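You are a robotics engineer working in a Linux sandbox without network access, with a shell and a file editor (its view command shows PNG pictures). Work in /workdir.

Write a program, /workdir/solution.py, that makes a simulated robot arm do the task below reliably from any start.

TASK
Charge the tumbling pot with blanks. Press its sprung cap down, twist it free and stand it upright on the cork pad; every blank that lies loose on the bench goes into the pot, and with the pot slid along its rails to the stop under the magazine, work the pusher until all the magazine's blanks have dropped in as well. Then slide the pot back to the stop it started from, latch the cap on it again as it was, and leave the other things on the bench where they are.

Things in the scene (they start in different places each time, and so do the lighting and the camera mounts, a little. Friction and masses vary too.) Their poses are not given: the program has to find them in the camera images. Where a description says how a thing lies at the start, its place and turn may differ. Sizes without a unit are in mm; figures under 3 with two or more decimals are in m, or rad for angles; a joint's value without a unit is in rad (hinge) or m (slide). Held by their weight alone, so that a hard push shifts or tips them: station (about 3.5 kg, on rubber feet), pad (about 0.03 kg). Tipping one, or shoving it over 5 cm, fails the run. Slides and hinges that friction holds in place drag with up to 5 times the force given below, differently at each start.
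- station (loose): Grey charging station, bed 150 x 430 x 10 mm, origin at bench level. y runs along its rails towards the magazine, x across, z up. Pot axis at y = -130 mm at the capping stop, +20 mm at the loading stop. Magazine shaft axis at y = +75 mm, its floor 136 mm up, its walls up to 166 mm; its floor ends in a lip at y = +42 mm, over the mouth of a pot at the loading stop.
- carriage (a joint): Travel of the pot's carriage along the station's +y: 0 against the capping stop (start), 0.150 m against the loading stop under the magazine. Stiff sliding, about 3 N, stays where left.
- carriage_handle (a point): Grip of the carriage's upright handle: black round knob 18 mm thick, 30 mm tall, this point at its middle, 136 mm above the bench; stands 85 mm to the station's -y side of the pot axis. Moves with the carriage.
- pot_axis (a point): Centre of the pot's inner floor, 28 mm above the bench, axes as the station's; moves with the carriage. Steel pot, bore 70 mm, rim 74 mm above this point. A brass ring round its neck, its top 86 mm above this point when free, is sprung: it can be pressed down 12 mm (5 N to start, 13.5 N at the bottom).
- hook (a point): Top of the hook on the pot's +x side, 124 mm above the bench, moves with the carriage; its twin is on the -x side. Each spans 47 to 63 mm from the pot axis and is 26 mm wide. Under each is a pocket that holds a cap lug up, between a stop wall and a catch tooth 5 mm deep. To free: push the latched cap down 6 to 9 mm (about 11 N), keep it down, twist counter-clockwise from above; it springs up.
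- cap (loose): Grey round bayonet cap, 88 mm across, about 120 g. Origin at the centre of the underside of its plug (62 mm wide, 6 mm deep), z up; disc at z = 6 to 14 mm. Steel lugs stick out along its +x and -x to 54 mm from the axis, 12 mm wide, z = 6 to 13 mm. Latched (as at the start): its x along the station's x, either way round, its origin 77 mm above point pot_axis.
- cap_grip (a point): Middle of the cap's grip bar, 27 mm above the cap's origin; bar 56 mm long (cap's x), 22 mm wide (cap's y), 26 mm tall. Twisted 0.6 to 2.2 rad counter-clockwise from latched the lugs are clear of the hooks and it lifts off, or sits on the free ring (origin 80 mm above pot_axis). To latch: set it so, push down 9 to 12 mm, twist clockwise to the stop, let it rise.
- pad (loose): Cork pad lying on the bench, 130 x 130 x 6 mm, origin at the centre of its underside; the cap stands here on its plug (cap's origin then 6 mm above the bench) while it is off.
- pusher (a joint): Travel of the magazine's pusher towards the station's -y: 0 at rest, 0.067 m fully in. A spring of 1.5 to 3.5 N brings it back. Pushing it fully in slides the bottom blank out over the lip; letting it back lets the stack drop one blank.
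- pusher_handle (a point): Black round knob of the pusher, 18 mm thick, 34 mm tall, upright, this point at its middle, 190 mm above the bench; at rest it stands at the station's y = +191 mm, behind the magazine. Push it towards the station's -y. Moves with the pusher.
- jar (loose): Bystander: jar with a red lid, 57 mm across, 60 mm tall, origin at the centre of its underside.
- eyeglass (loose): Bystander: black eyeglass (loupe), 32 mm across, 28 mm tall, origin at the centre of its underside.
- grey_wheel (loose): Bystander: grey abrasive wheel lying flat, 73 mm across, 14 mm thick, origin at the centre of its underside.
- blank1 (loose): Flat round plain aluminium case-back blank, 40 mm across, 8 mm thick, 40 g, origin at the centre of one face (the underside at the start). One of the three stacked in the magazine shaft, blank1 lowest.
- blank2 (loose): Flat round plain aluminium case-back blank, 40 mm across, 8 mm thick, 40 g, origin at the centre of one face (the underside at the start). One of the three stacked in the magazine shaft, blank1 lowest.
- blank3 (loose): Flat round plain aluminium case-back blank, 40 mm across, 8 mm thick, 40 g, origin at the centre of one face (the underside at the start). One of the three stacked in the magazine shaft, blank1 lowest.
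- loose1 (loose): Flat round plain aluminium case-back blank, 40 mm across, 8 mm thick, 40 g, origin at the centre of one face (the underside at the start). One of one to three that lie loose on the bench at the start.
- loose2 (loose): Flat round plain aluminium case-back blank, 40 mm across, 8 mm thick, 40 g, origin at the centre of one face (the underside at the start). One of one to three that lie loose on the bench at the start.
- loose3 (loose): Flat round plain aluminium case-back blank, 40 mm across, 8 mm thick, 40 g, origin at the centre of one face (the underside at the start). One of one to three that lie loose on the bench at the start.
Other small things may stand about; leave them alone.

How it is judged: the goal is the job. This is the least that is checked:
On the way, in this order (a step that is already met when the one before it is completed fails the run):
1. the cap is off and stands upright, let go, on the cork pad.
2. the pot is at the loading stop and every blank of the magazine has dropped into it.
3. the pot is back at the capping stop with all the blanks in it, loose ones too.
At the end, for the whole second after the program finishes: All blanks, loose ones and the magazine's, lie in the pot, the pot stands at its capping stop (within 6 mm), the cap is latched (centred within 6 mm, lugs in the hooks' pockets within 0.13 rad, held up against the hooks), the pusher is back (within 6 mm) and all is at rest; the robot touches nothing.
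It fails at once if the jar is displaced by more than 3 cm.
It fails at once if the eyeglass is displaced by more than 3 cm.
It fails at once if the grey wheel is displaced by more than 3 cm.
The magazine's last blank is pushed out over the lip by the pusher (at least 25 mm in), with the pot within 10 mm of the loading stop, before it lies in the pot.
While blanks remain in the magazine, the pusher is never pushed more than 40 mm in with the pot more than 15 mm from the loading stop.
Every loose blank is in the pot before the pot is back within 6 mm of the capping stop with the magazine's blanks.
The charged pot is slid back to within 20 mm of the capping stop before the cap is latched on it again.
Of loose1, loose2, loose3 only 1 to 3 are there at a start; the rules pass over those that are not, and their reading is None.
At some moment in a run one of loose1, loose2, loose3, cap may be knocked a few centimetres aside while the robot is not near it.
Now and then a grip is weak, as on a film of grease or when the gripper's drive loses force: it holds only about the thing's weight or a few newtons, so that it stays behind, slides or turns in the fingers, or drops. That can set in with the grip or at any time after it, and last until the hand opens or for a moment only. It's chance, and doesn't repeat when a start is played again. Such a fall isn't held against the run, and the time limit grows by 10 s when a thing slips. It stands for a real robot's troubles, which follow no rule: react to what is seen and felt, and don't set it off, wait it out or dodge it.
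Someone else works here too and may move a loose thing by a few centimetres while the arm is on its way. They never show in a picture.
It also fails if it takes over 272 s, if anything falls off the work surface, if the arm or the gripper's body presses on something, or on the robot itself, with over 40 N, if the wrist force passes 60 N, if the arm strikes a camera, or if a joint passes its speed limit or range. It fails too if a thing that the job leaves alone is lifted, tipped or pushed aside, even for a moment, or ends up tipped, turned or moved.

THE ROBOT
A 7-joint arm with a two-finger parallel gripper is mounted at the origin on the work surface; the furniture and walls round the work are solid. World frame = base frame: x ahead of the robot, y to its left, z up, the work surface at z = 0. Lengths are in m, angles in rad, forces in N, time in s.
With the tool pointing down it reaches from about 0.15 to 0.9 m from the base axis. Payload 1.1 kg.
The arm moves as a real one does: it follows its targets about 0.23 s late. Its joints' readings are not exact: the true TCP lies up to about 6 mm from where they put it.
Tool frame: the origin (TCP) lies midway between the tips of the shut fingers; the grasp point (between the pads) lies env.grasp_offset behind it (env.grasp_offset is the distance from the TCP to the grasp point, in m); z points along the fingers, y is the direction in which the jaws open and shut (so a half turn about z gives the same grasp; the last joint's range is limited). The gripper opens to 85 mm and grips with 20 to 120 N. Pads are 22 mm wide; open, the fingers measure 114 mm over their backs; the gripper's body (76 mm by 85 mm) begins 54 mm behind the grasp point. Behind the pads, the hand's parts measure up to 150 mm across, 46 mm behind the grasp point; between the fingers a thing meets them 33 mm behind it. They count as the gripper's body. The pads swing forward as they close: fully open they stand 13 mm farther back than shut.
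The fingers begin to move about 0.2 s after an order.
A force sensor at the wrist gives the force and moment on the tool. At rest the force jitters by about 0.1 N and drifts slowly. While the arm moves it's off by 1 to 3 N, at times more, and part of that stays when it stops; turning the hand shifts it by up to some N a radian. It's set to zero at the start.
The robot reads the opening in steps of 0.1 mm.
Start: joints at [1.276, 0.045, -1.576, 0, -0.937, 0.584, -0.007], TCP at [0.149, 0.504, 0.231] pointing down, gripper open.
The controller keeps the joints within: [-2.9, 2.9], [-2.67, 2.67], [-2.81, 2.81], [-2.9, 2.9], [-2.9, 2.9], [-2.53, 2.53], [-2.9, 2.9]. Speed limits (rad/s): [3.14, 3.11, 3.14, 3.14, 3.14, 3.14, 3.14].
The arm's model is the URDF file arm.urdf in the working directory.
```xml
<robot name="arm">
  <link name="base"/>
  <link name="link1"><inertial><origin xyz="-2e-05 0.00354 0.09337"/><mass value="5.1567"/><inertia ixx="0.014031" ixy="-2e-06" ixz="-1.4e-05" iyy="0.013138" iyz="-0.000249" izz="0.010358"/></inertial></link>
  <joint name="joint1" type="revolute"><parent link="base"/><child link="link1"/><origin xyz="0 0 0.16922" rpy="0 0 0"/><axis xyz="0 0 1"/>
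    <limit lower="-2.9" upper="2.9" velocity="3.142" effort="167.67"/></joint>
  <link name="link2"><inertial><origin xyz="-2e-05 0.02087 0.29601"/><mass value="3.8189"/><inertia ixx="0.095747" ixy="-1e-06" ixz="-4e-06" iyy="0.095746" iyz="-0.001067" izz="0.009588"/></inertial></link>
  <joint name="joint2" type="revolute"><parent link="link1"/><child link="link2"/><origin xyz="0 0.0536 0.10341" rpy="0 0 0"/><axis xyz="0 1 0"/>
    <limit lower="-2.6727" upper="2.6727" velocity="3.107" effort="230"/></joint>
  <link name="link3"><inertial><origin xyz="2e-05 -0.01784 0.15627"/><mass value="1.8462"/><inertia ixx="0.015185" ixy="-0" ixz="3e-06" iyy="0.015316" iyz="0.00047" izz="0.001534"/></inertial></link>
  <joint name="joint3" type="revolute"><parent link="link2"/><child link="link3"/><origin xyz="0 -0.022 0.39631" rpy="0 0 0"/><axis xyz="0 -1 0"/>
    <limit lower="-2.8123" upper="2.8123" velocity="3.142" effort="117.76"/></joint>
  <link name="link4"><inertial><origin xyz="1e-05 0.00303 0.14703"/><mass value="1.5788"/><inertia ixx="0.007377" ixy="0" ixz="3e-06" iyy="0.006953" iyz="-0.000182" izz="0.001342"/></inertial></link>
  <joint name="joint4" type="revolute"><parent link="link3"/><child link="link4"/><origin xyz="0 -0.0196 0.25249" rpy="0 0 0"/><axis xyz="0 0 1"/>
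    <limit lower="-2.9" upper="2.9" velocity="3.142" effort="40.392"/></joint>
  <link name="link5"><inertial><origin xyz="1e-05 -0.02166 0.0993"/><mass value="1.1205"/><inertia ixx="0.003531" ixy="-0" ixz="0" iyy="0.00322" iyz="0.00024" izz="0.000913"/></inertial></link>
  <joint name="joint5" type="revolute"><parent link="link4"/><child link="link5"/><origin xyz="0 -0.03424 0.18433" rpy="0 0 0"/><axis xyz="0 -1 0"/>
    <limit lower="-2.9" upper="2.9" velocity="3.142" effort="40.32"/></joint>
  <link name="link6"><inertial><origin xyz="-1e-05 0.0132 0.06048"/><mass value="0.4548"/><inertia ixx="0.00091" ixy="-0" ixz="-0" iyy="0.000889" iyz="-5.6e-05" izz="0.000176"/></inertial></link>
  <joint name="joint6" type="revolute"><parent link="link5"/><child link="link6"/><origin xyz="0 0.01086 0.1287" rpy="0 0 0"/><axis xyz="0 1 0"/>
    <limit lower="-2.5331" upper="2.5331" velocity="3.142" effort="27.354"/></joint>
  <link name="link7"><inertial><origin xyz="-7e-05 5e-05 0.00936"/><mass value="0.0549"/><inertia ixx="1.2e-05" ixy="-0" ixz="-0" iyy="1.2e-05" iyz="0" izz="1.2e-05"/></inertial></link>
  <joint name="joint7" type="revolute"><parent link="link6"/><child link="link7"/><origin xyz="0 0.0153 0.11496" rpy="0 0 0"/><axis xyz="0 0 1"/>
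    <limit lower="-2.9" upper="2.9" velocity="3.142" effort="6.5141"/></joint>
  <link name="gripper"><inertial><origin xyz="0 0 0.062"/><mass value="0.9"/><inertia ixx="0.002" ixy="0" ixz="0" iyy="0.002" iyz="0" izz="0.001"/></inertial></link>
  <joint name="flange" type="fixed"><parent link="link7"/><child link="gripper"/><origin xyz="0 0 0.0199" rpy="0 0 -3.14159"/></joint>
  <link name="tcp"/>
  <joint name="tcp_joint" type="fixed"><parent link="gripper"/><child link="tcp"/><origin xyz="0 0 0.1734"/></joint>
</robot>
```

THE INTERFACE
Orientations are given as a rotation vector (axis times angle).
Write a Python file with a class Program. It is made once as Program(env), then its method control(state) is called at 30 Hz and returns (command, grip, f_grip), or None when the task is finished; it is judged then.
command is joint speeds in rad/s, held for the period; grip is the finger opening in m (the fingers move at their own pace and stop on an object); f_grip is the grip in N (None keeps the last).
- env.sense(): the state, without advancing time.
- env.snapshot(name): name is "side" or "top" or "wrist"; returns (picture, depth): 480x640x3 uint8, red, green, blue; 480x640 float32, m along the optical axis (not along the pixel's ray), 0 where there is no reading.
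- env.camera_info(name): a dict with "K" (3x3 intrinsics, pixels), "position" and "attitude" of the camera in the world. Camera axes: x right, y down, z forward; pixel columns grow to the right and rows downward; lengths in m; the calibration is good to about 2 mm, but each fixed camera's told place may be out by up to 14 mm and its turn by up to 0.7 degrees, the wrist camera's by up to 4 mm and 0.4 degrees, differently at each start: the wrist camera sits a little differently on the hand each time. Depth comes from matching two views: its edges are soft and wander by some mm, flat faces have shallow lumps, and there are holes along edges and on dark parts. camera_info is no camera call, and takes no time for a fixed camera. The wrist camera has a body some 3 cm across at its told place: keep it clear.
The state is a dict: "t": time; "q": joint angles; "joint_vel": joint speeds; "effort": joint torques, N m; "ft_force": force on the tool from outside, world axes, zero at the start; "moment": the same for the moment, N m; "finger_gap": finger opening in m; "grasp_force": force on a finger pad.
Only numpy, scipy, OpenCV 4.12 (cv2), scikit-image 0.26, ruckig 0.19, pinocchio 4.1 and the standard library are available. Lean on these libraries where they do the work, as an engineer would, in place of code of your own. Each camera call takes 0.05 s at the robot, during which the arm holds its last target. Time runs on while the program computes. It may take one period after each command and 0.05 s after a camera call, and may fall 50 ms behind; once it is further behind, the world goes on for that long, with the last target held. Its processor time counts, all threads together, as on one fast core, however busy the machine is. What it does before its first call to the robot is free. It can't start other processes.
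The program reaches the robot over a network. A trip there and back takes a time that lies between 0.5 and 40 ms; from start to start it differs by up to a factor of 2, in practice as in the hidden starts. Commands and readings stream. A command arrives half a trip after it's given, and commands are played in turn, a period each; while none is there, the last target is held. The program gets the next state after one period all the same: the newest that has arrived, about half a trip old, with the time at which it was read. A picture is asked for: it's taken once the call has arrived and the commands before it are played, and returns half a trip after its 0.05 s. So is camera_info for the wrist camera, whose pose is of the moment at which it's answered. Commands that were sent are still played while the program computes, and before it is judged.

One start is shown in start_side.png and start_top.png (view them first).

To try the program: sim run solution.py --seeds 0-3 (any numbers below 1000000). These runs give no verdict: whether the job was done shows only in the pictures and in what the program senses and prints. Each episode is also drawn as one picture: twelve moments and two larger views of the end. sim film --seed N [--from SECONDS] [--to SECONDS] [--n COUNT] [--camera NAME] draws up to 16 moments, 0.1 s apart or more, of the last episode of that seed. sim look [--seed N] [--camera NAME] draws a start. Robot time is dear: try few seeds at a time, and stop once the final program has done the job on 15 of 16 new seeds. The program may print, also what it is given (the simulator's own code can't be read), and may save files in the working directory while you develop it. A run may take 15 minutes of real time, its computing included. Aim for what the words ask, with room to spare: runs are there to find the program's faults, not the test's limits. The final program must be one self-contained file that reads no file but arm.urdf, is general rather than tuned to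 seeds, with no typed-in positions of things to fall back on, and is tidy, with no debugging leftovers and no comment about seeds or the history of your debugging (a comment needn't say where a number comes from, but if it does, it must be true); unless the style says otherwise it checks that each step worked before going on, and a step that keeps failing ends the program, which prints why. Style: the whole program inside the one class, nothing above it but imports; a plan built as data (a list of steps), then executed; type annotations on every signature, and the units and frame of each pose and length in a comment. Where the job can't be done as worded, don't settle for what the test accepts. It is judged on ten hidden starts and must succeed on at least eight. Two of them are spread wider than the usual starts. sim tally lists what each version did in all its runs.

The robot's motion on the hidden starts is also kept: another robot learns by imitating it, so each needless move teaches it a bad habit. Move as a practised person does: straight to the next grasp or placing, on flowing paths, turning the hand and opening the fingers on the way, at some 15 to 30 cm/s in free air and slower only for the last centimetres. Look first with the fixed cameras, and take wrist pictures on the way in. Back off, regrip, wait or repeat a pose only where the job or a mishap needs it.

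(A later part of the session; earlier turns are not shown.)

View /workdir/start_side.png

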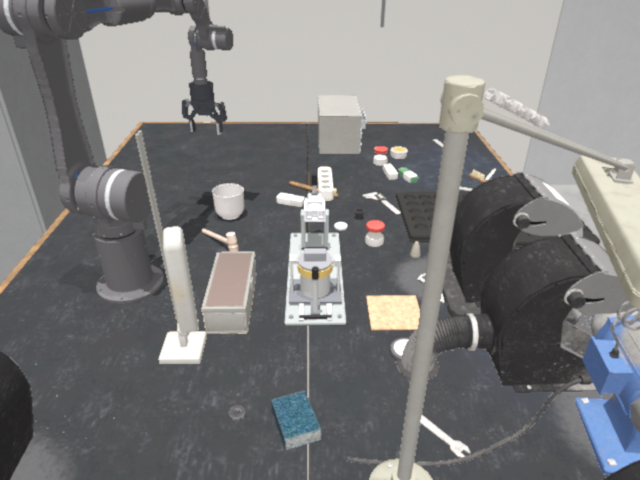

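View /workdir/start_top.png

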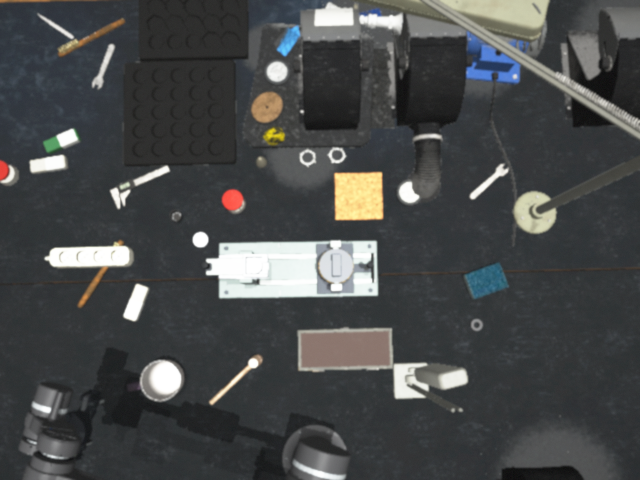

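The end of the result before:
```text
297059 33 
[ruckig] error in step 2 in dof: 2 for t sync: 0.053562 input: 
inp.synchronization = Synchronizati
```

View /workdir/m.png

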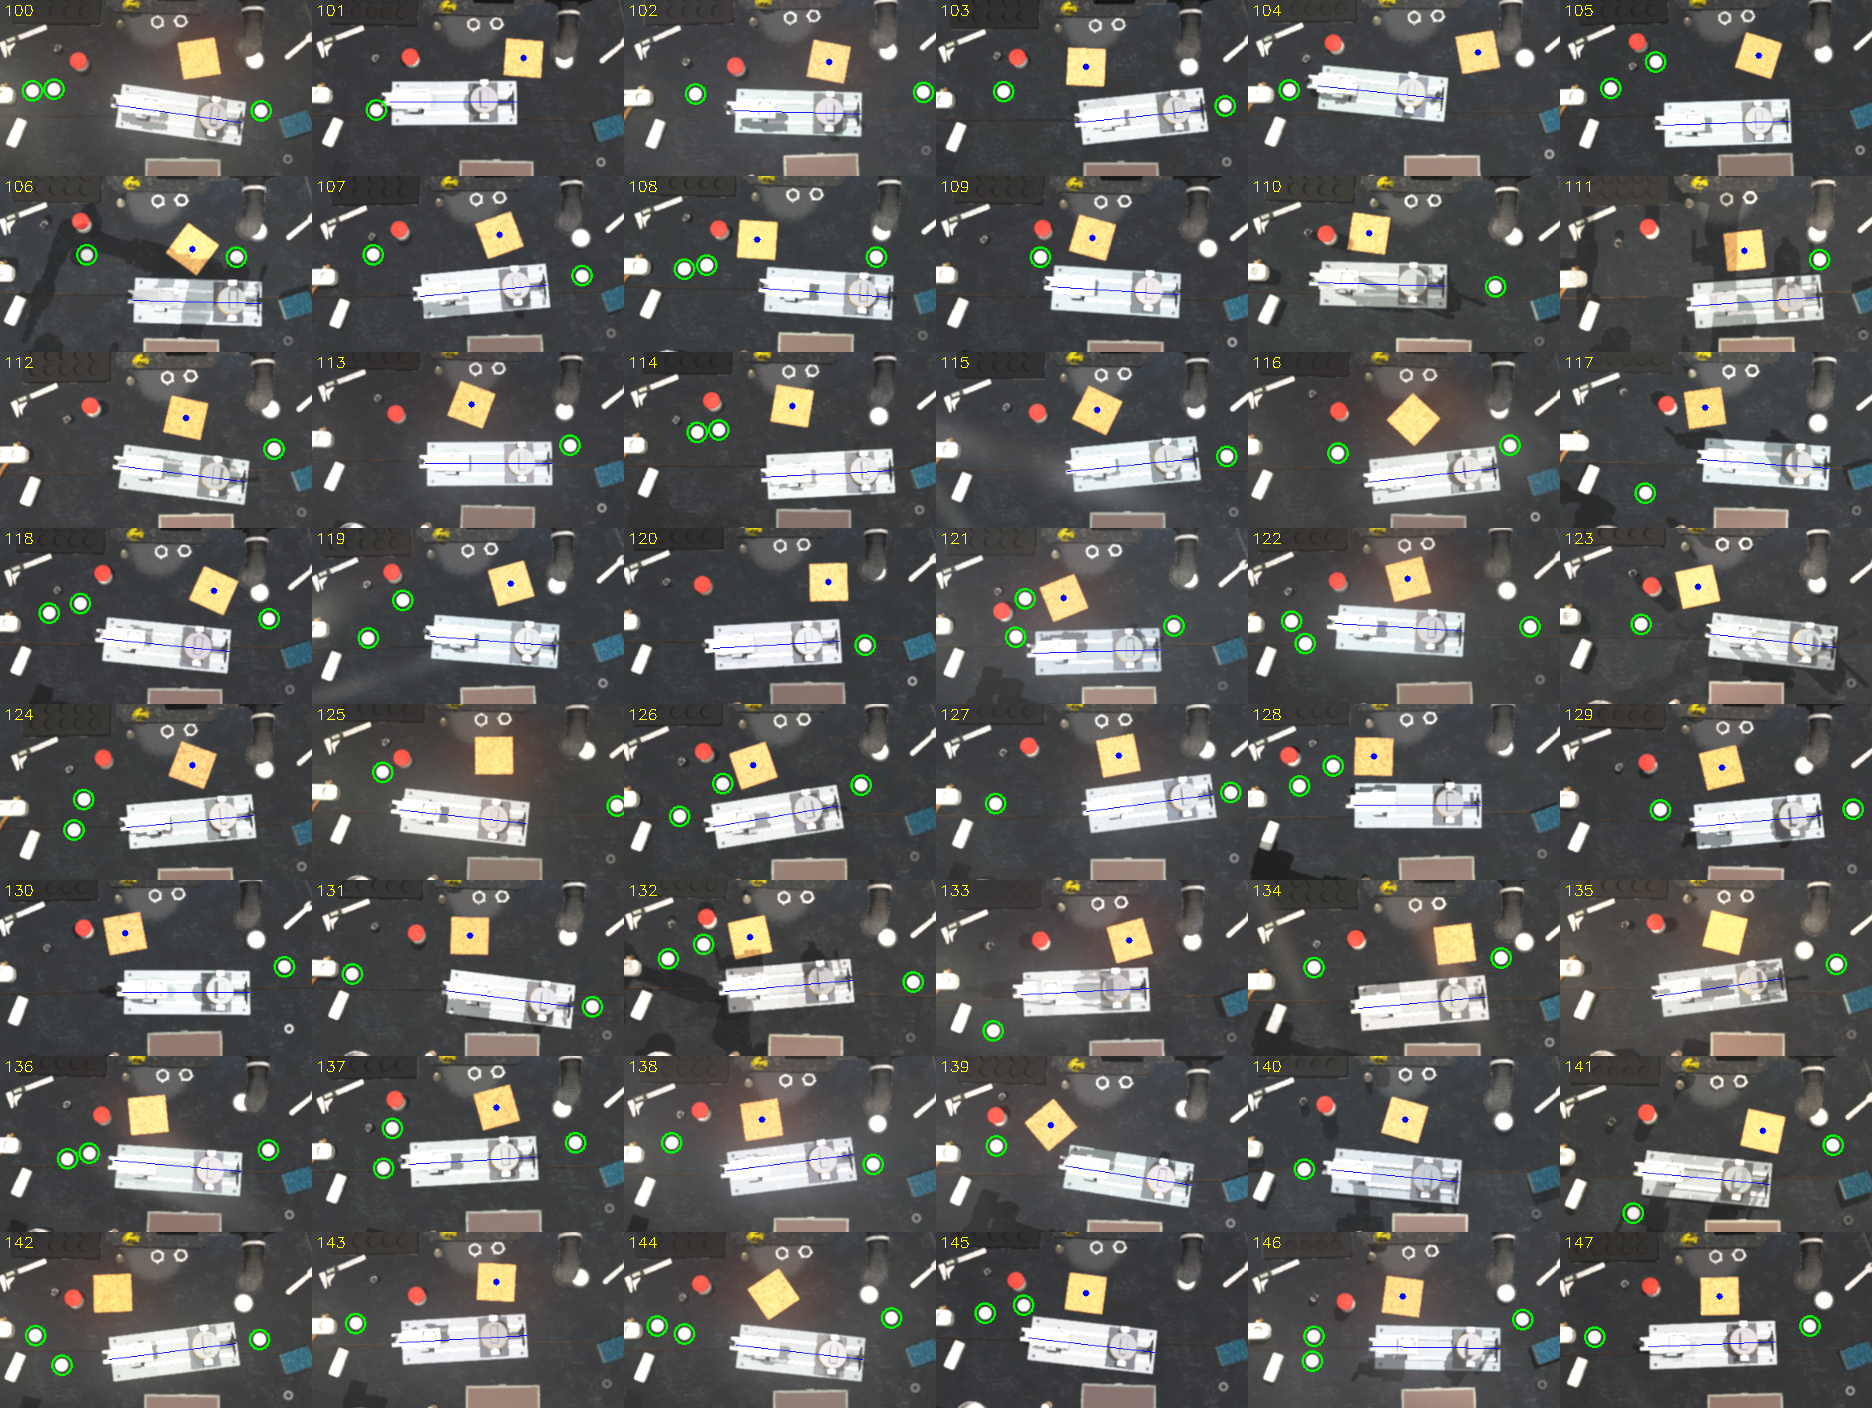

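```bash
cd /workdir && cat -n solution.py | sed -n 1,560p
```

```bash
cd /workdir && cat -n solution.py | sed -n 560,1200p
```

```text
     1	from collections import deque
     2	from collections.abc import Callable, Generator
     3	from dataclasses import dataclass
     4	from functools import partial
     5	from typing import Any
     6	
     7	import cv2
     8	import numpy as np
     9	import pinocchio as pin
    10	import ruckig
    11	from scipy.spatial.transform import Rotation
    12	
    13	
    14	class Program:
    15	    """Uncap the tumbling pot, charge it with the loose and the magazine's blanks, and cap it again.
    16	
    17	    Units are m, rad, s and N throughout. Frames:
    18	      world    the robot's base frame, as the joint readings place it.
    19	      station  y along the rails towards the magazine, x across; its yaw is that of its x in the world.
    20	      tool     origin at the TCP, z along the fingers, y across the jaws.
    21	    A "place" is a world (x, y). A "height" is measured up from the bench as the wrist camera sees it.
    22	    A "pose" is the TCP's world (x, y, z, yaw, lean), fingers down: the yaw is that of the tool's x,
    23	    and the lean tips the hand's body from upright towards the tool's x.
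    24	    """
    25	
    26	    Command = tuple[np.ndarray, float, float]  # joint speeds (rad/s), finger opening (m), grip (N)
    27	    Motion = Generator[Command, None, None]
    28	
    29	    # Station: heights (m above the bench) and lengths along its rails (m, station y).
    30	    BED_SIZE, BED_Y, BED_TOP = (0.150, 0.430), -0.030, 0.010
    31	    POT_AT_CAPPING, TRAVEL, SHAFT_Y, PUSHER_Y = -0.130, 0.150, 0.075, 0.191
    32	    MAGAZINE_Y = 0.072  # middle of the outline of the magazine's walls
    33	    MAGAZINE_SIZE = (0.055, 0.060)
    34	    HANDLE_OFFSET, STROKE = -0.085, 0.067
    35	    RING_RADIUS = 0.0418  # m, to the middle of the brass ring's top face
    36	    POT_FLOOR, POT_RIM, RING_TOP, HOOK_TOP, HANDLE_TOP = 0.028, 0.102, 0.114, 0.124, 0.151
    37	    SHAFT_FLOOR, MAGAZINE_TOP, PUSHER_TOP = 0.136, 0.166, 0.207
    38	    # Cap: m above its origin; then the heights of its origin (m above the bench).
    39	    DISC_TOP, BAR_TOP = 0.014, 0.040
    40	    CAP_LATCHED, CAP_FREE, CAP_BOTTOMED = 0.105, 0.108, 0.096
    41	    TWIST = 1.0  # rad counter-clockwise from latched, where the lugs are well clear of the hooks
    42	    PRESS = 14.5  # N, a little more than the ring's spring gives at the bottom
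    43	    # Sizes (m).
    44	    PAD_SIDE, PAD_TOP, BLANK_WIDTH, BLANK_THICKNESS, BAR_WIDTH, KNOB_WIDTH = 0.130, 0.006, 0.040, 0.008, 0.022, 0.018
    45	
    46	    PERIOD = 1 / 30  # s
    47	    LEAD = 0.10  # s by which the commands run ahead of the path, to cancel part of the arm's lag
    48	    LAG = 0.14  # s by which the hand then still trails the path
    49	    FLEX = 0.0007  # m/N that the arm gives sideways
    50	    EXPOSURE = 0.05  # s that a picture takes
    51	    CRUISE, CLIMB, CREEP, TURN = 0.27, 0.21, 0.04, 1.6  # m/s level, vertical and near contact; rad/s
    52	    PLANE = [0, 1, 3, 4]  # the coordinates of a pose other than its z
    53	    MARGIN = 0.016  # m kept between the hand and things it flies past
    54	    NO_ROOM = -0.003  # m of room (an overlap) that the height map's coarseness can no longer explain
    55	    CELL = 0.004  # m, side of a cell of the height map
    56	    MAP_CORNER, MAP_SHAPE = np.array([-0.2, -1.0]), (325, 500)  # place of cell (0, 0); cells along x, y
    57	
    58	    class Failed(Exception):
    59	        """A step did not work; the text says why."""
    60	
    61	    @dataclass
    62	    class Thing:
    63	        """What is known of one thing."""
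    64	
    65	        place: np.ndarray  # m, world
    66	        top: float  # m, height of its top face
    67	        yaw: float = 0.0  # rad, world
    68	        normal: tuple[float, float] = (0.0, 0.0)  # world x and y of its top face's unit normal
    69	        seen: float = -1.0  # s, when the wrist camera last saw it
    70	        missed: bool = False  # whether it may have left this place unseen
    71	
    72	        @property
    73	        def tilt(self) -> float:
    74	            return float(np.arcsin(np.hypot(*self.normal)))
    75	
    76	    @dataclass
    77	    class Errand:
    78	        """A blank that has been taken up but is not yet in the pot."""
    79	
    80	        place: np.ndarray  # m, world: where it was last felt
    81	        others: list[np.ndarray]  # m, world: the places of the other blanks when it was taken up
    82	        fill: float  # m, how full the pot was then
    83	
    84	    @dataclass
    85	    class View:
    86	        """One picture as a grid of points."""
    87	
    88	        points: np.ndarray  # rows x columns x 3: place and height (m); NaN where there is no reading
    89	        hsv: np.ndarray  # rows x columns x 3: hue, saturation, value
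    90	        level: np.ndarray  # rows x columns: whether the surface there is roughly level
    91	        time: float  # s
    92	        camera: np.ndarray  # m, the camera's place and height
    93	
    94	    class Glide:
    95	        """Jerk-limited motion of a few coordinates (m or rad), which can be re-aimed at any time."""
    96	
    97	        def __init__(self, start: np.ndarray, acceleration: list[float], period: float) -> None:
    98	            self.generator = ruckig.Ruckig(len(start), period)
    99	            self.input, self.output = ruckig.InputParameter(len(start)), ruckig.OutputParameter(len(start))
   100	            self.input.synchronization = ruckig.Synchronization.Phase
   101	            self.input.max_acceleration = acceleration
   102	            self.input.max_jerk = [7 * a for a in acceleration]
   103	            self.input.max_velocity = acceleration
   104	            self.halt(start)
   105	
   106	        @property
   107	        def position(self) -> np.ndarray:
   108	            return np.array(self.input.current_position)
   109	
   110	        @property
   111	        def velocity(self) -> np.ndarray:
   112	            return np.array(self.input.current_velocity)
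   113	
   114	        @property
   115	        def target(self) -> np.ndarray:
   116	            return np.array(self.input.target_position)
   117	
   118	        @property
   119	        def arrived(self) -> bool:
   120	            return bool(np.abs(self.target - self.position).max() < 2e-4 and np.abs(self.velocity).max() < 0.01)
   121	
   122	        def halt(self, position: np.ndarray) -> None:
   123	            self.input.current_position = self.input.target_position = list(position)
   124	            self.input.current_velocity = self.input.target_velocity = [0.0] * len(position)
   125	            self.input.current_acceleration = [0.0] * len(position)
   126	
   127	        def aim(self, target: Any, speeds: Any, end_velocity: Any = None) -> None:
   128	            self.input.target_position, self.input.max_velocity = list(target), list(speeds)
   129	            self.input.target_velocity = [0.0] * len(target) if end_velocity is None else list(end_velocity)
   130	
   131	        def preview(self, spacing: float) -> tuple[np.ndarray, np.ndarray]:
   132	            """Times from now (s) and positions of the motion to come."""
   133	            path = ruckig.Trajectory(len(self.position))
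   134	            self.generator.calculate(self.input, path)
   135	            times = np.append(np.arange(0, path.duration, spacing), path.duration)
   136	            return times, np.array([path.at_time(t)[0] for t in times])
   137	
   138	        def advance(self) -> None:
   139	            self.generator.update(self.input, self.output)
   140	            self.output.pass_to_input(self.input)
   141	
   142	    # ------------------------------------------------------------------ the plan
   143	
   144	    def __init__(self, env: Any) -> None:
   145	        cv2.setNumThreads(1)
   146	        self.env = env
   147	        self.model = pin.buildModelFromUrdf("arm.urdf")
   148	        self.data, self.tcp_frame = self.model.createData(), self.model.getFrameId("tcp")
   149	        self.plan: list[tuple[str, Callable[[], Program.Motion], int]] = [  # name, action, tries
   150	            ("stand the cap on the pad", self.uncap, 6),
   151	            ("put the loose blanks into the pot", partial(self.load_blanks, False), 9),
   152	            ("slide the pot to the loading stop", partial(self.slide_pot, self.TRAVEL), 4),
   153	            ("empty the magazine into the pot", self.empty_magazine, 3),
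   154	            ("put in any blank that is still outside", partial(self.load_blanks, True), 4),
   155	            ("slide the pot back to the capping stop", partial(self.slide_pot, 0.0), 4),
   156	            ("latch the cap on the pot", self.recap, 6),
   157	        ]
   158	        self.history: deque[dict] = deque(maxlen=12)  # the latest states
   159	        self.opening, self.squeeze = 0.085, 40.0  # m, N: the gripper's order
   160	        self.held: str | None = None  # "cap", "blank" or "knob"
   161	        self.held_gap = 0.0  # m between the fingers when they took it
   162	        self.hang = 0.0  # m from the TCP down to the top of the held cap's disc
   163	        self.trim = np.zeros(3)  # m, world: added to the path to make up for the arm's flex or to ease a load
   164	        self.bearing = 0.0  # N with which to bear down on a held knob
   165	        self.under_way = False  # whether the level part of a flight has begun
   166	        self.room = np.inf  # m left round the hand at the pose it is bound for
   167	        self.bench = 0.0  # m, world z of the bench under the hand
   168	        self.fill = 0.0  # m that the blanks in the pot reach above its floor
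   169	        self.blanks: list[Program.Thing] = []  # those known to lie outside the pot and the magazine
   170	        self.dismissed: list[np.ndarray] = []  # places of things that only looked like blanks from the top
   171	        self.errand: Program.Errand | None = None
   172	        self.fine_map = np.full(self.MAP_SHAPE, np.nan, np.float32)  # heights (m) from the wrist camera
   173	        self.top_error = np.zeros(2)  # m, world: to be added to places from the top camera
   174	        self.commands = self.execute()
   175	
   176	    def control(self, state: dict) -> Command | None:
   177	        self.state = state
   178	        self.history.append(state)
   179	        return next(self.commands, None)
   180	
   181	    def execute(self) -> Motion:
   182	        """Run the plan; a step that fails is taken up again from how things then stand."""
   183	        try:
   184	            self.prepare_arm()
   185	            self.survey()
   186	        except self.Failed as reason:
   187	            print(f"Stopped before moving: {reason}.")
   188	            return
   189	        for name, action, tries in self.plan:
   190	            for attempt in range(tries):
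   191	                try:
   192	                    if attempt:
   193	                        yield from self.recover()
   194	                    yield from action()
   195	                    break
   196	                except self.Failed as reason:
   197	                    print(f"At {self.state['t']:.1f} s, trying to {name}: {reason}.")
   198	            else:
   199	                print(f"Stopped: could not {name} in {tries} tries.")
   200	                return
   201	        yield from self.settle()
   202	        print("Done: the pot is charged and capped.")
   203	
   204	    def recover(self) -> Motion:
   205	        """Brake, let go of anything that is not being carried, and look from just above the things below."""
   206	        self.brake()
   207	        carrying = self.held == "blank" or self.held == "cap" and self.pose[2] > self.floor_here() - 2 * self.MARGIN
   208	        if not carrying:
   209	            yield from self.release(max(self.opening, 0.048))
   210	        self.lift.aim([max(self.pose[2], self.floor_here() + 0.025)], [self.CLIMB])
   211	        yield from self.settle()
   212	        self.look()
   213	
   214	    def require(self, condition: bool, otherwise: str) -> None:
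   215	        if not condition:
   216	            raise self.Failed(otherwise)
   217	
   218	    # ------------------------------------------------------------------ the steps
   219	
   220	    def uncap(self) -> Motion:
   221	        """Free the cap if it is latched, and stand it on the pad."""
   222	        if self.held != "cap":
   223	            if self.just_seen(self.cap) and self.cap_is_on_pad():
   224	                return
   225	            yield from self.grasp_cap()
   226	            if self.cap_is_on_pot() and self.cap_twist() < 0.7:
   227	                yield from self.press_cap()
   228	                yield from self.twist_cap(self.TWIST)
   229	                self.require(self.cap_twist() > 0.7, "the cap will not turn")
   230	        yield from self.travel(self.pad_pose, looks=(0.20, 0.11, 0.05), set_down=True)
   231	        yield from self.release(0.048)
   232	        yield from self.rise(0.048)
   233	        self.require(self.just_seen(self.cap) and self.cap_is_on_pad(), "the cap is not standing on the pad")
   234	
   235	    def load_blanks(self, last_chance: bool) -> Motion:
   236	        """Carry blanks to the pot, nearest first, until neither camera shows another.
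   237	
   238	        Unless this is the last chance, one that is hemmed in is left until the carriage has moved.
   239	        """
   240	        while True:
   241	            if self.held != "blank":
   242	                if self.errand:
   243	                    yield from self.find_stray_blank()
   244	                if not self.blanks:
   245	                    self.add_blanks_from_top()
   246	                self.opening = 0.060
   247	                by_distance = sorted(self.blanks, key=lambda other: np.linalg.norm(other.place - self.pose[:2]))
   248	                blank = next(filter(self.can_be_grasped, by_distance), None)
   249	                if blank is None:
   250	                    self.require(not (last_chance and self.blanks), "a blank lies where the hand has no room")
   251	                    return
   252	                yield from self.grasp_blank(blank)
   253	            yield from self.travel(self.drop_pose, looks=(0.12,))
   254	            yield from self.release(0.060)
   255	            yield from self.rise(0.012)
   256	            self.require(self.fill > self.BLANK_THICKNESS / 2, "no blank is to be seen in the pot")
   257	            self.errand = None
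   258	
   259	    def slide_pot(self, travel: float) -> Motion:
   260	        """Slide the carriage to the stop at this travel (m along the station's y).
   261	
   262	        The station's feet hold little more than a stiff carriage drags, so the hand bears down as the drag demands.
   263	        """
   264	        yield from self.grasp_knob(self.handle, self.HANDLE_TOP)
   265	        way = np.sign(travel - self.TRAVEL / 2) * self.rails
< truncated lines 266-328 >
...D + 0.001], [0.04])
   329	        while not self.lift.arrived:
   330	            yield from self.tick()
   331	        yield from self.release(0.048)
   332	        yield from self.rise(0.052)
   333	        self.require(self.just_seen(self.cap) and self.cap_is_latched(), "the cap is not latched")
   334	
   335	    # ------------------------------------------------------------------ the cap
   336	
   337	    def grasp_cap(self) -> Motion:
   338	        """Take the cap by its bar, with the fingertips just over its disc so that they can press on it."""
   339	        yield from self.search(self.cap.place, lambda: not self.cap.missed)
   340	        self.require(not self.cap.missed, "the cap is nowhere to be seen upright")
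   341	        self.opening, start, chosen = 0.048, self.state["t"] - 0.1, self.pose
   342	
   343	        def goal() -> np.ndarray:
   344	            nonlocal chosen
   345	            z = self.bench + self.cap.top - self.BAR_TOP + self.DISC_TOP + 0.015 * self.cap.tilt
   346	            if self.cap_is_on_pot():
   347	                return np.array([*self.cap.place, z, self.latched_yaw() + self.cap_twist(), 0])
   348	            nearest = chosen[3] + self.wrapped(self.cap.yaw - chosen[3], np.pi)
   349	            options = []
   350	            for yaw in (nearest, nearest - np.pi, nearest + np.pi):
   351	                place = self.cap.place - (self.BAR_TOP - self.DISC_TOP) * np.array(self.cap.normal)
   352	                options.append([*place, z, yaw, np.arcsin(self.turned(self.cap.normal, -yaw)[0]) * (self.cap.tilt > 0.05)])
   353	            chosen = self.roomiest(np.array(options), np.array([0.0, 0.015, 0.015]), self.cap.place, 0.058)
   354	            return chosen
   355	
   356	        self.cap.missed = True
   357	        yield from self.travel(goal, looks=(0.48, 0.26, 0.13, 0.05), sure=lambda: self.cap.seen > start)
   358	        yield from self.grasp("cap", self.BAR_WIDTH, 60.0)
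   359	        self.hang = self.measured_pose()[2] - (self.bench + self.cap.top - self.BAR_TOP + self.DISC_TOP)
   360	        self.forget(self.cap.place, self.cap.place, 0.046)
   361	
   362	    def cap_z(self, origin: float) -> float:
   363	        """The TCP's world z (m) that puts the held cap's origin at this height (m)."""
   364	        return self.bench + origin + self.DISC_TOP + self.hang
   365	
   366	    def latched_yaw(self) -> float:
   367	        """The hand's yaw (rad) on the latched cap: of the two, that which leaves the last joint more play."""
   368	        return self.reachable_yaw(self.pot.place, self.yaw + self.TWIST / 2, np.pi) - self.TWIST / 2
   369	
   370	    def pad_pose(self) -> np.ndarray:
   371	        """The pose that stands the held cap on the pad, as near its middle as the things round it allow."""
   372	        shifts = [(x, y) for x in (0, -0.018, 0.018) for y in (0, -0.018, 0.018)]
   373	        yaw, z = self.plane.target[2], self.cap_z(self.PAD_TOP - 0.001)
   374	        options = np.array([[*(self.pad.place + self.turned(shift, self.pad.yaw)), z, yaw + turn, 0]
   375	                            for shift in shifts for turn in (0, -0.5, 0.5, -1.0, 1.0, -1.5, 1.5)])
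   376	        cost = 0.008 * np.abs(options[:, 3] - yaw) + 0.3 * np.linalg.norm(options[:, :2] - self.pad.place, axis=1)
   377	        return self.roomiest(options, cost, self.pad.place, 0.05)
   378	
   379	    def press_cap(self) -> Motion:
   380	        """Push the cap down the middle of the pot until it is felt to meet the rim."""
   381	        self.aim_level(self.pot.place, self.CREEP)
   382	        expected = self.cap_z(self.CAP_BOTTOMED) - 0.002  # the pressing arm gives by about this much
   383	        deepest = expected - 0.008
   384	        while self.pressure() < self.PRESS and self.pose[2] > deepest:
   385	            if self.pose[2] > expected + 0.0005:
   386	                self.lift.aim([expected], [0.035], [-0.008])
   387	            else:
   388	                self.lift.aim([deepest - 0.001], [0.008])
   389	            yield from self.tick()
   390	            self.keep_cap_centred()
   391	        self.lift.halt(self.lift.position - self.LAG * self.lift.velocity)
   392	        self.require(self.pressure() > 9.0, "the ring's spring is not to be felt under the cap")
   393	        self.require(self.measured_pose()[2] < self.cap_z(self.CAP_BOTTOMED + 0.004), "the cap will not go down")
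   394	
   395	    def twist_cap(self, twist: float) -> Motion:
   396	        """Turn the cap, held down, to this twist (rad counter-clockwise from latched) or to a stop before it."""
   397	        place, yaw = self.plane.target[:2], self.pose[3] + twist - self.cap_twist()
   398	        way, free, friction = np.sign(yaw - self.pose[3]), self.state["moment"][2], 0.2
   399	        feel_from = yaw + 0.14 if way < 0 else np.inf  # clockwise, the last part is turned slowly
   400	        while way * (yaw - self.pose[3]) > 0.002:
   401	            feeling = way < 0 and self.pose[3] < feel_from + 0.02
   402	            if way < 0 and not feeling:
   403	                self.plane.aim([*place, feel_from, 0], [self.CREEP, self.CREEP, 1.4, 1.0], [0, 0, -0.2, 0])
   404	            else:
   405	                self.plane.aim([*place, yaw, 0], [self.CREEP, self.CREEP, 0.25 if feeling else 1.4, 1.0])
   406	            yield from self.tick()
   407	            self.keep_cap_centred()
   408	            self.trim[2] += 1.2e-5 * np.clip(self.pressure() - self.PRESS, -8, 15)
   409	            torque = -way * (self.state["moment"][2] - free)  # N m against the turn
   410	            if torque > (friction + 0.25 if feeling else 1.0):
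   411	                self.halt()
   412	                return
   413	            friction += 0.2 * (torque - friction) * (not feeling)
   414	        yield from self.settle(0.15)
   415	
   416	    def pressure(self) -> float:
   417	        """The upward force (N) on the tool, over what it read in free air just before."""
   418	        return float(self.force()[2] - self.unloaded[2])
   419	
   420	    def keep_cap_centred(self) -> None:
   421	        """Trim away the sideways flex of the pressing arm, but give way to a sideways load."""
   422	        load = self.force()[:2] - self.unloaded[:2]
   423	        drift = 0.07 * (self.pose[:2] - self.measured_pose()[:2]) + 4e-5 * (load - np.clip(load, -4, 4))
   424	        self.trim[:2] = np.clip(self.trim[:2] + drift, -0.005, 0.005)
   425	
   426	    # ------------------------------------------------------------------ the blanks
   427	
   428	    def blank_pose(self, blank: Thing, planned: np.ndarray) -> np.ndarray:
   429	        """The pose that takes a blank by its rim, turned and leaning from the planned pose as the things round it demand."""
   430	        turn, lean = (grid.ravel() for grid in np.meshgrid(np.arange(-13, 14) * np.pi / 10, np.arange(-4, 5) * 0.15))
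   431	        yaw = planned[3] + turn
   432	        ahead = np.column_stack([np.cos(yaw), np.sin(yaw)])
   433	        z = self.bench + blank.top - self.BLANK_THICKNESS + 0.001 + 0.0095 * np.abs(lean)
   434	        options = np.column_stack([blank.place - 0.005 * lean[:, None] * ahead, z, yaw, lean])
   435	        askew = np.abs(ahead @ self.turned(blank.normal, np.pi / 2))  # the blank's slope from jaw to jaw
   436	        late_change = (np.linalg.norm(blank.place - self.pose[:2]) < 0.08) * ((turn != 0) | (lean != planned[4]))
   437	        cost = 0.005 * np.abs(turn) + 0.04 * np.abs(lean) + 0.06 * askew + 0.014 * late_change
   438	        return self.roomiest(options, cost, blank.place, 0.025)
   439	
   440	    def can_be_grasped(self, blank: Thing) -> bool:
   441	        """False for a blank that the wrist camera has seen hemmed in."""
   442	        self.blank_pose(blank, self.pose)
   443	        return blank.seen < 0 or self.room > self.NO_ROOM
   444	
   445	    def grasp_blank(self, blank: Thing) -> Motion:
   446	        """Take a blank, following it if it is moved."""
   447	        start, planned = self.state["t"] - 0.1, self.pose
   448	
   449	        def goal() -> np.ndarray:
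   450	            nonlocal blank, planned
   451	            nearest = min(self.blanks, key=lambda other: np.linalg.norm(other.place - blank.place), default=blank)
   452	            if np.linalg.norm(nearest.place - blank.place) < 0.12:
   453	                blank = nearest
   454	            planned = self.blank_pose(blank, planned)
   455	            self.require(blank.seen < 0 or self.room > self.NO_ROOM, "there is no room for the hand round the blank")
   456	            return planned
   457	
   458	        try:
   459	            yield from self.travel(goal, looks=(0.22, 0.11, 0.04), sure=lambda: blank.seen > start)
   460	        except self.Failed:
   461	            if blank.seen < start and np.linalg.norm(blank.place - self.pose[:2]) < 0.04:
   462	                self.dismissed.append(blank.place)
   463	                self.blanks = [other for other in self.blanks if other is not blank]
   464	            raise
   465	        self.blanks = [other for other in self.blanks if other is not blank]
   466	        self.errand = self.Errand(blank.place, [other.place for other in self.blanks], self.fill)
   467	        yield from self.grasp("blank", self.BLANK_WIDTH, 35.0)
   468	
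   469	    def drop_pose(self) -> np.ndarray:
   470	        """The pose that holds the blank just over the pot's mouth, clear of the magazine."""
   471	        place = self.pot.place - 0.008 * self.rails * (self.carriage() > self.TRAVEL - 0.03)
   472	        turns = np.arange(-8, 9) * np.pi / 8
   473	        options = np.array([[*place, self.bench + self.HOOK_TOP + 0.002, self.plane.target[2] + turn, 0] for turn in turns])
   474	        return self.roomiest(options, 0.008 * np.abs(turns), place, 0.015)
   475	
   476	    def find_stray_blank(self) -> Motion:
   477	        """Account for a blank that has left the fingers: it lies somewhere outside, or has fallen into the pot."""
   478	        errand = self.errand
   479	
   480	        def accounted() -> bool:
   481	            return self.fill > errand.fill + self.BLANK_THICKNESS / 2 or any(
   482	                all(np.linalg.norm(blank.place - place) > 0.025 for place in errand.others) for blank in self.blanks)
   483	
   484	        if not accounted():
   485	            self.add_blanks_from_top()
   486	        yield from self.search(errand.place, accounted)
   487	        over_a_mouth = min(np.linalg.norm(errand.place - thing.place) for thing in (self.pot, self.magazine)) < 0.08
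   488	        self.require(accounted() or over_a_mouth, "a dropped blank is nowhere to be seen")
   489	        self.errand = None
   490	
   491	    # ------------------------------------------------------------------ the fingers
   492	
   493	    def grasp_knob(self, place: Callable[[], np.ndarray], top: float) -> Motion:
   494	        """Take an upright knob (top: its height, m) with one finger before it and one behind it along the rails."""
   495	        self.opening, self.bearing = 0.044, 10.0
   496	        turn = self.reachable_yaw(place(), self.yaw, np.pi) - self.yaw
   497	        yield from self.travel(lambda: np.array([*place(), self.bench + top - 0.024, self.yaw + turn, 0]), looks=(0.06,))
   498	        yield from self.grasp("knob", self.KNOB_WIDTH, 35.0)
   499	
   500	    def grasp(self, what: str, width: float, force: float) -> Motion:
   501	        """Shut the fingers with this force (N) on a thing of this width (m)."""
   502	        self.opening, self.squeeze = 0.0, force
   503	        deadline = self.state["t"] + 1.2
   504	        while self.state["t"] < deadline:
   505	            yield from self.tick()
   506	            gap = self.state["finger_gap"]
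   507	            if gap < width - 0.006 or gap < width + 0.004 and abs(gap - self.history[-2]["finger_gap"]) < 0.0004:
   508	                break
   509	        self.require(-0.006 < gap - width < 0.004, f"the fingers have missed the {what}")
   510	        self.held, self.held_gap = what, gap
   511	
   512	    def release(self, opening: float) -> Motion:
   513	        """Open the fingers to at least this opening (m); return as soon as they have let go."""
   514	        gap, deadline = self.state["finger_gap"], self.state["t"] + 1.0
   515	        self.opening = min(max(opening, gap + 0.008 * bool(self.held)), 0.085)
   516	        self.held, enough = None, min(gap + 0.004, self.opening - 0.002)
   517	        while self.state["finger_gap"] < enough and self.state["t"] < deadline:
   518	            yield from self.tick()
   519	
   520	    def mind_load(self) -> None:
   521	        """Follow what is held, notice its loss, and give way across the rails to a held knob."""
   522	        if self.held == "cap":
   523	            pose = self.measured_pose()
   524	            self.cap = self.Thing(pose[:2], pose[2] - self.cap_z(-self.BAR_TOP), self.pose[3], missed=True)
   525	        if self.held == "knob":
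   526	            load = self.force() - self.unloaded - [0, 0, self.bearing]
   527	            load[:2] -= (load[:2] @ self.rails) * self.rails
   528	            self.trim = np.clip(self.trim + 2e-5 * (load - np.clip(load, -2, 2)), -0.006, 0.006)
   529	        elif self.held is None or abs(self.lift.velocity[0]) > 0.05:
   530	            self.trim *= 0.92
   531	        if self.held == "blank":
   532	            self.errand.place = self.measured_pose()[:2]
   533	        if self.held and self.state["finger_gap"] < self.held_gap - 0.005:
   534	            lost, self.held = self.held, None
   535	            if self.lift.velocity[0] < 0:
   536	                self.lift.halt(self.lift.position - self.LAG * self.lift.velocity)
   537	            raise self.Failed(f"the {lost} has slipped from the fingers")
   538	
   539	    # ------------------------------------------------------------------ how things stand
   540	
   541	    @property
   542	    def rails(self) -> np.ndarray:
   543	        """The station's +y as a world unit vector."""
   544	        return self.turned([0, 1], self.yaw)
   545	
   546	    def along_rails(self, y: float) -> np.ndarray:
   547	        """The place on the station's centre line at this station y (m)."""
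   548	        return self.magazine.place + (y - self.MAGAZINE_Y) * self.rails
   549	
   550	    def carriage(self) -> float:
   551	        """The carriage's travel from the capping stop (m)."""
   552	        return float((self.pot.place - self.along_rails(self.POT_AT_CAPPING)) @ self.rails)
   553	
   554	    def handle(self) -> np.ndarray:
   555	        """The place of the carriage's knob."""
   556	        return self.pot.place + self.HANDLE_OFFSET * self.rails
   557	
   558	    def pusher(self) -> np.ndarray:
   559	        """The place of the pusher's knob at rest."""
   560	        return self.along_rails(self.PUSHER_Y)
```

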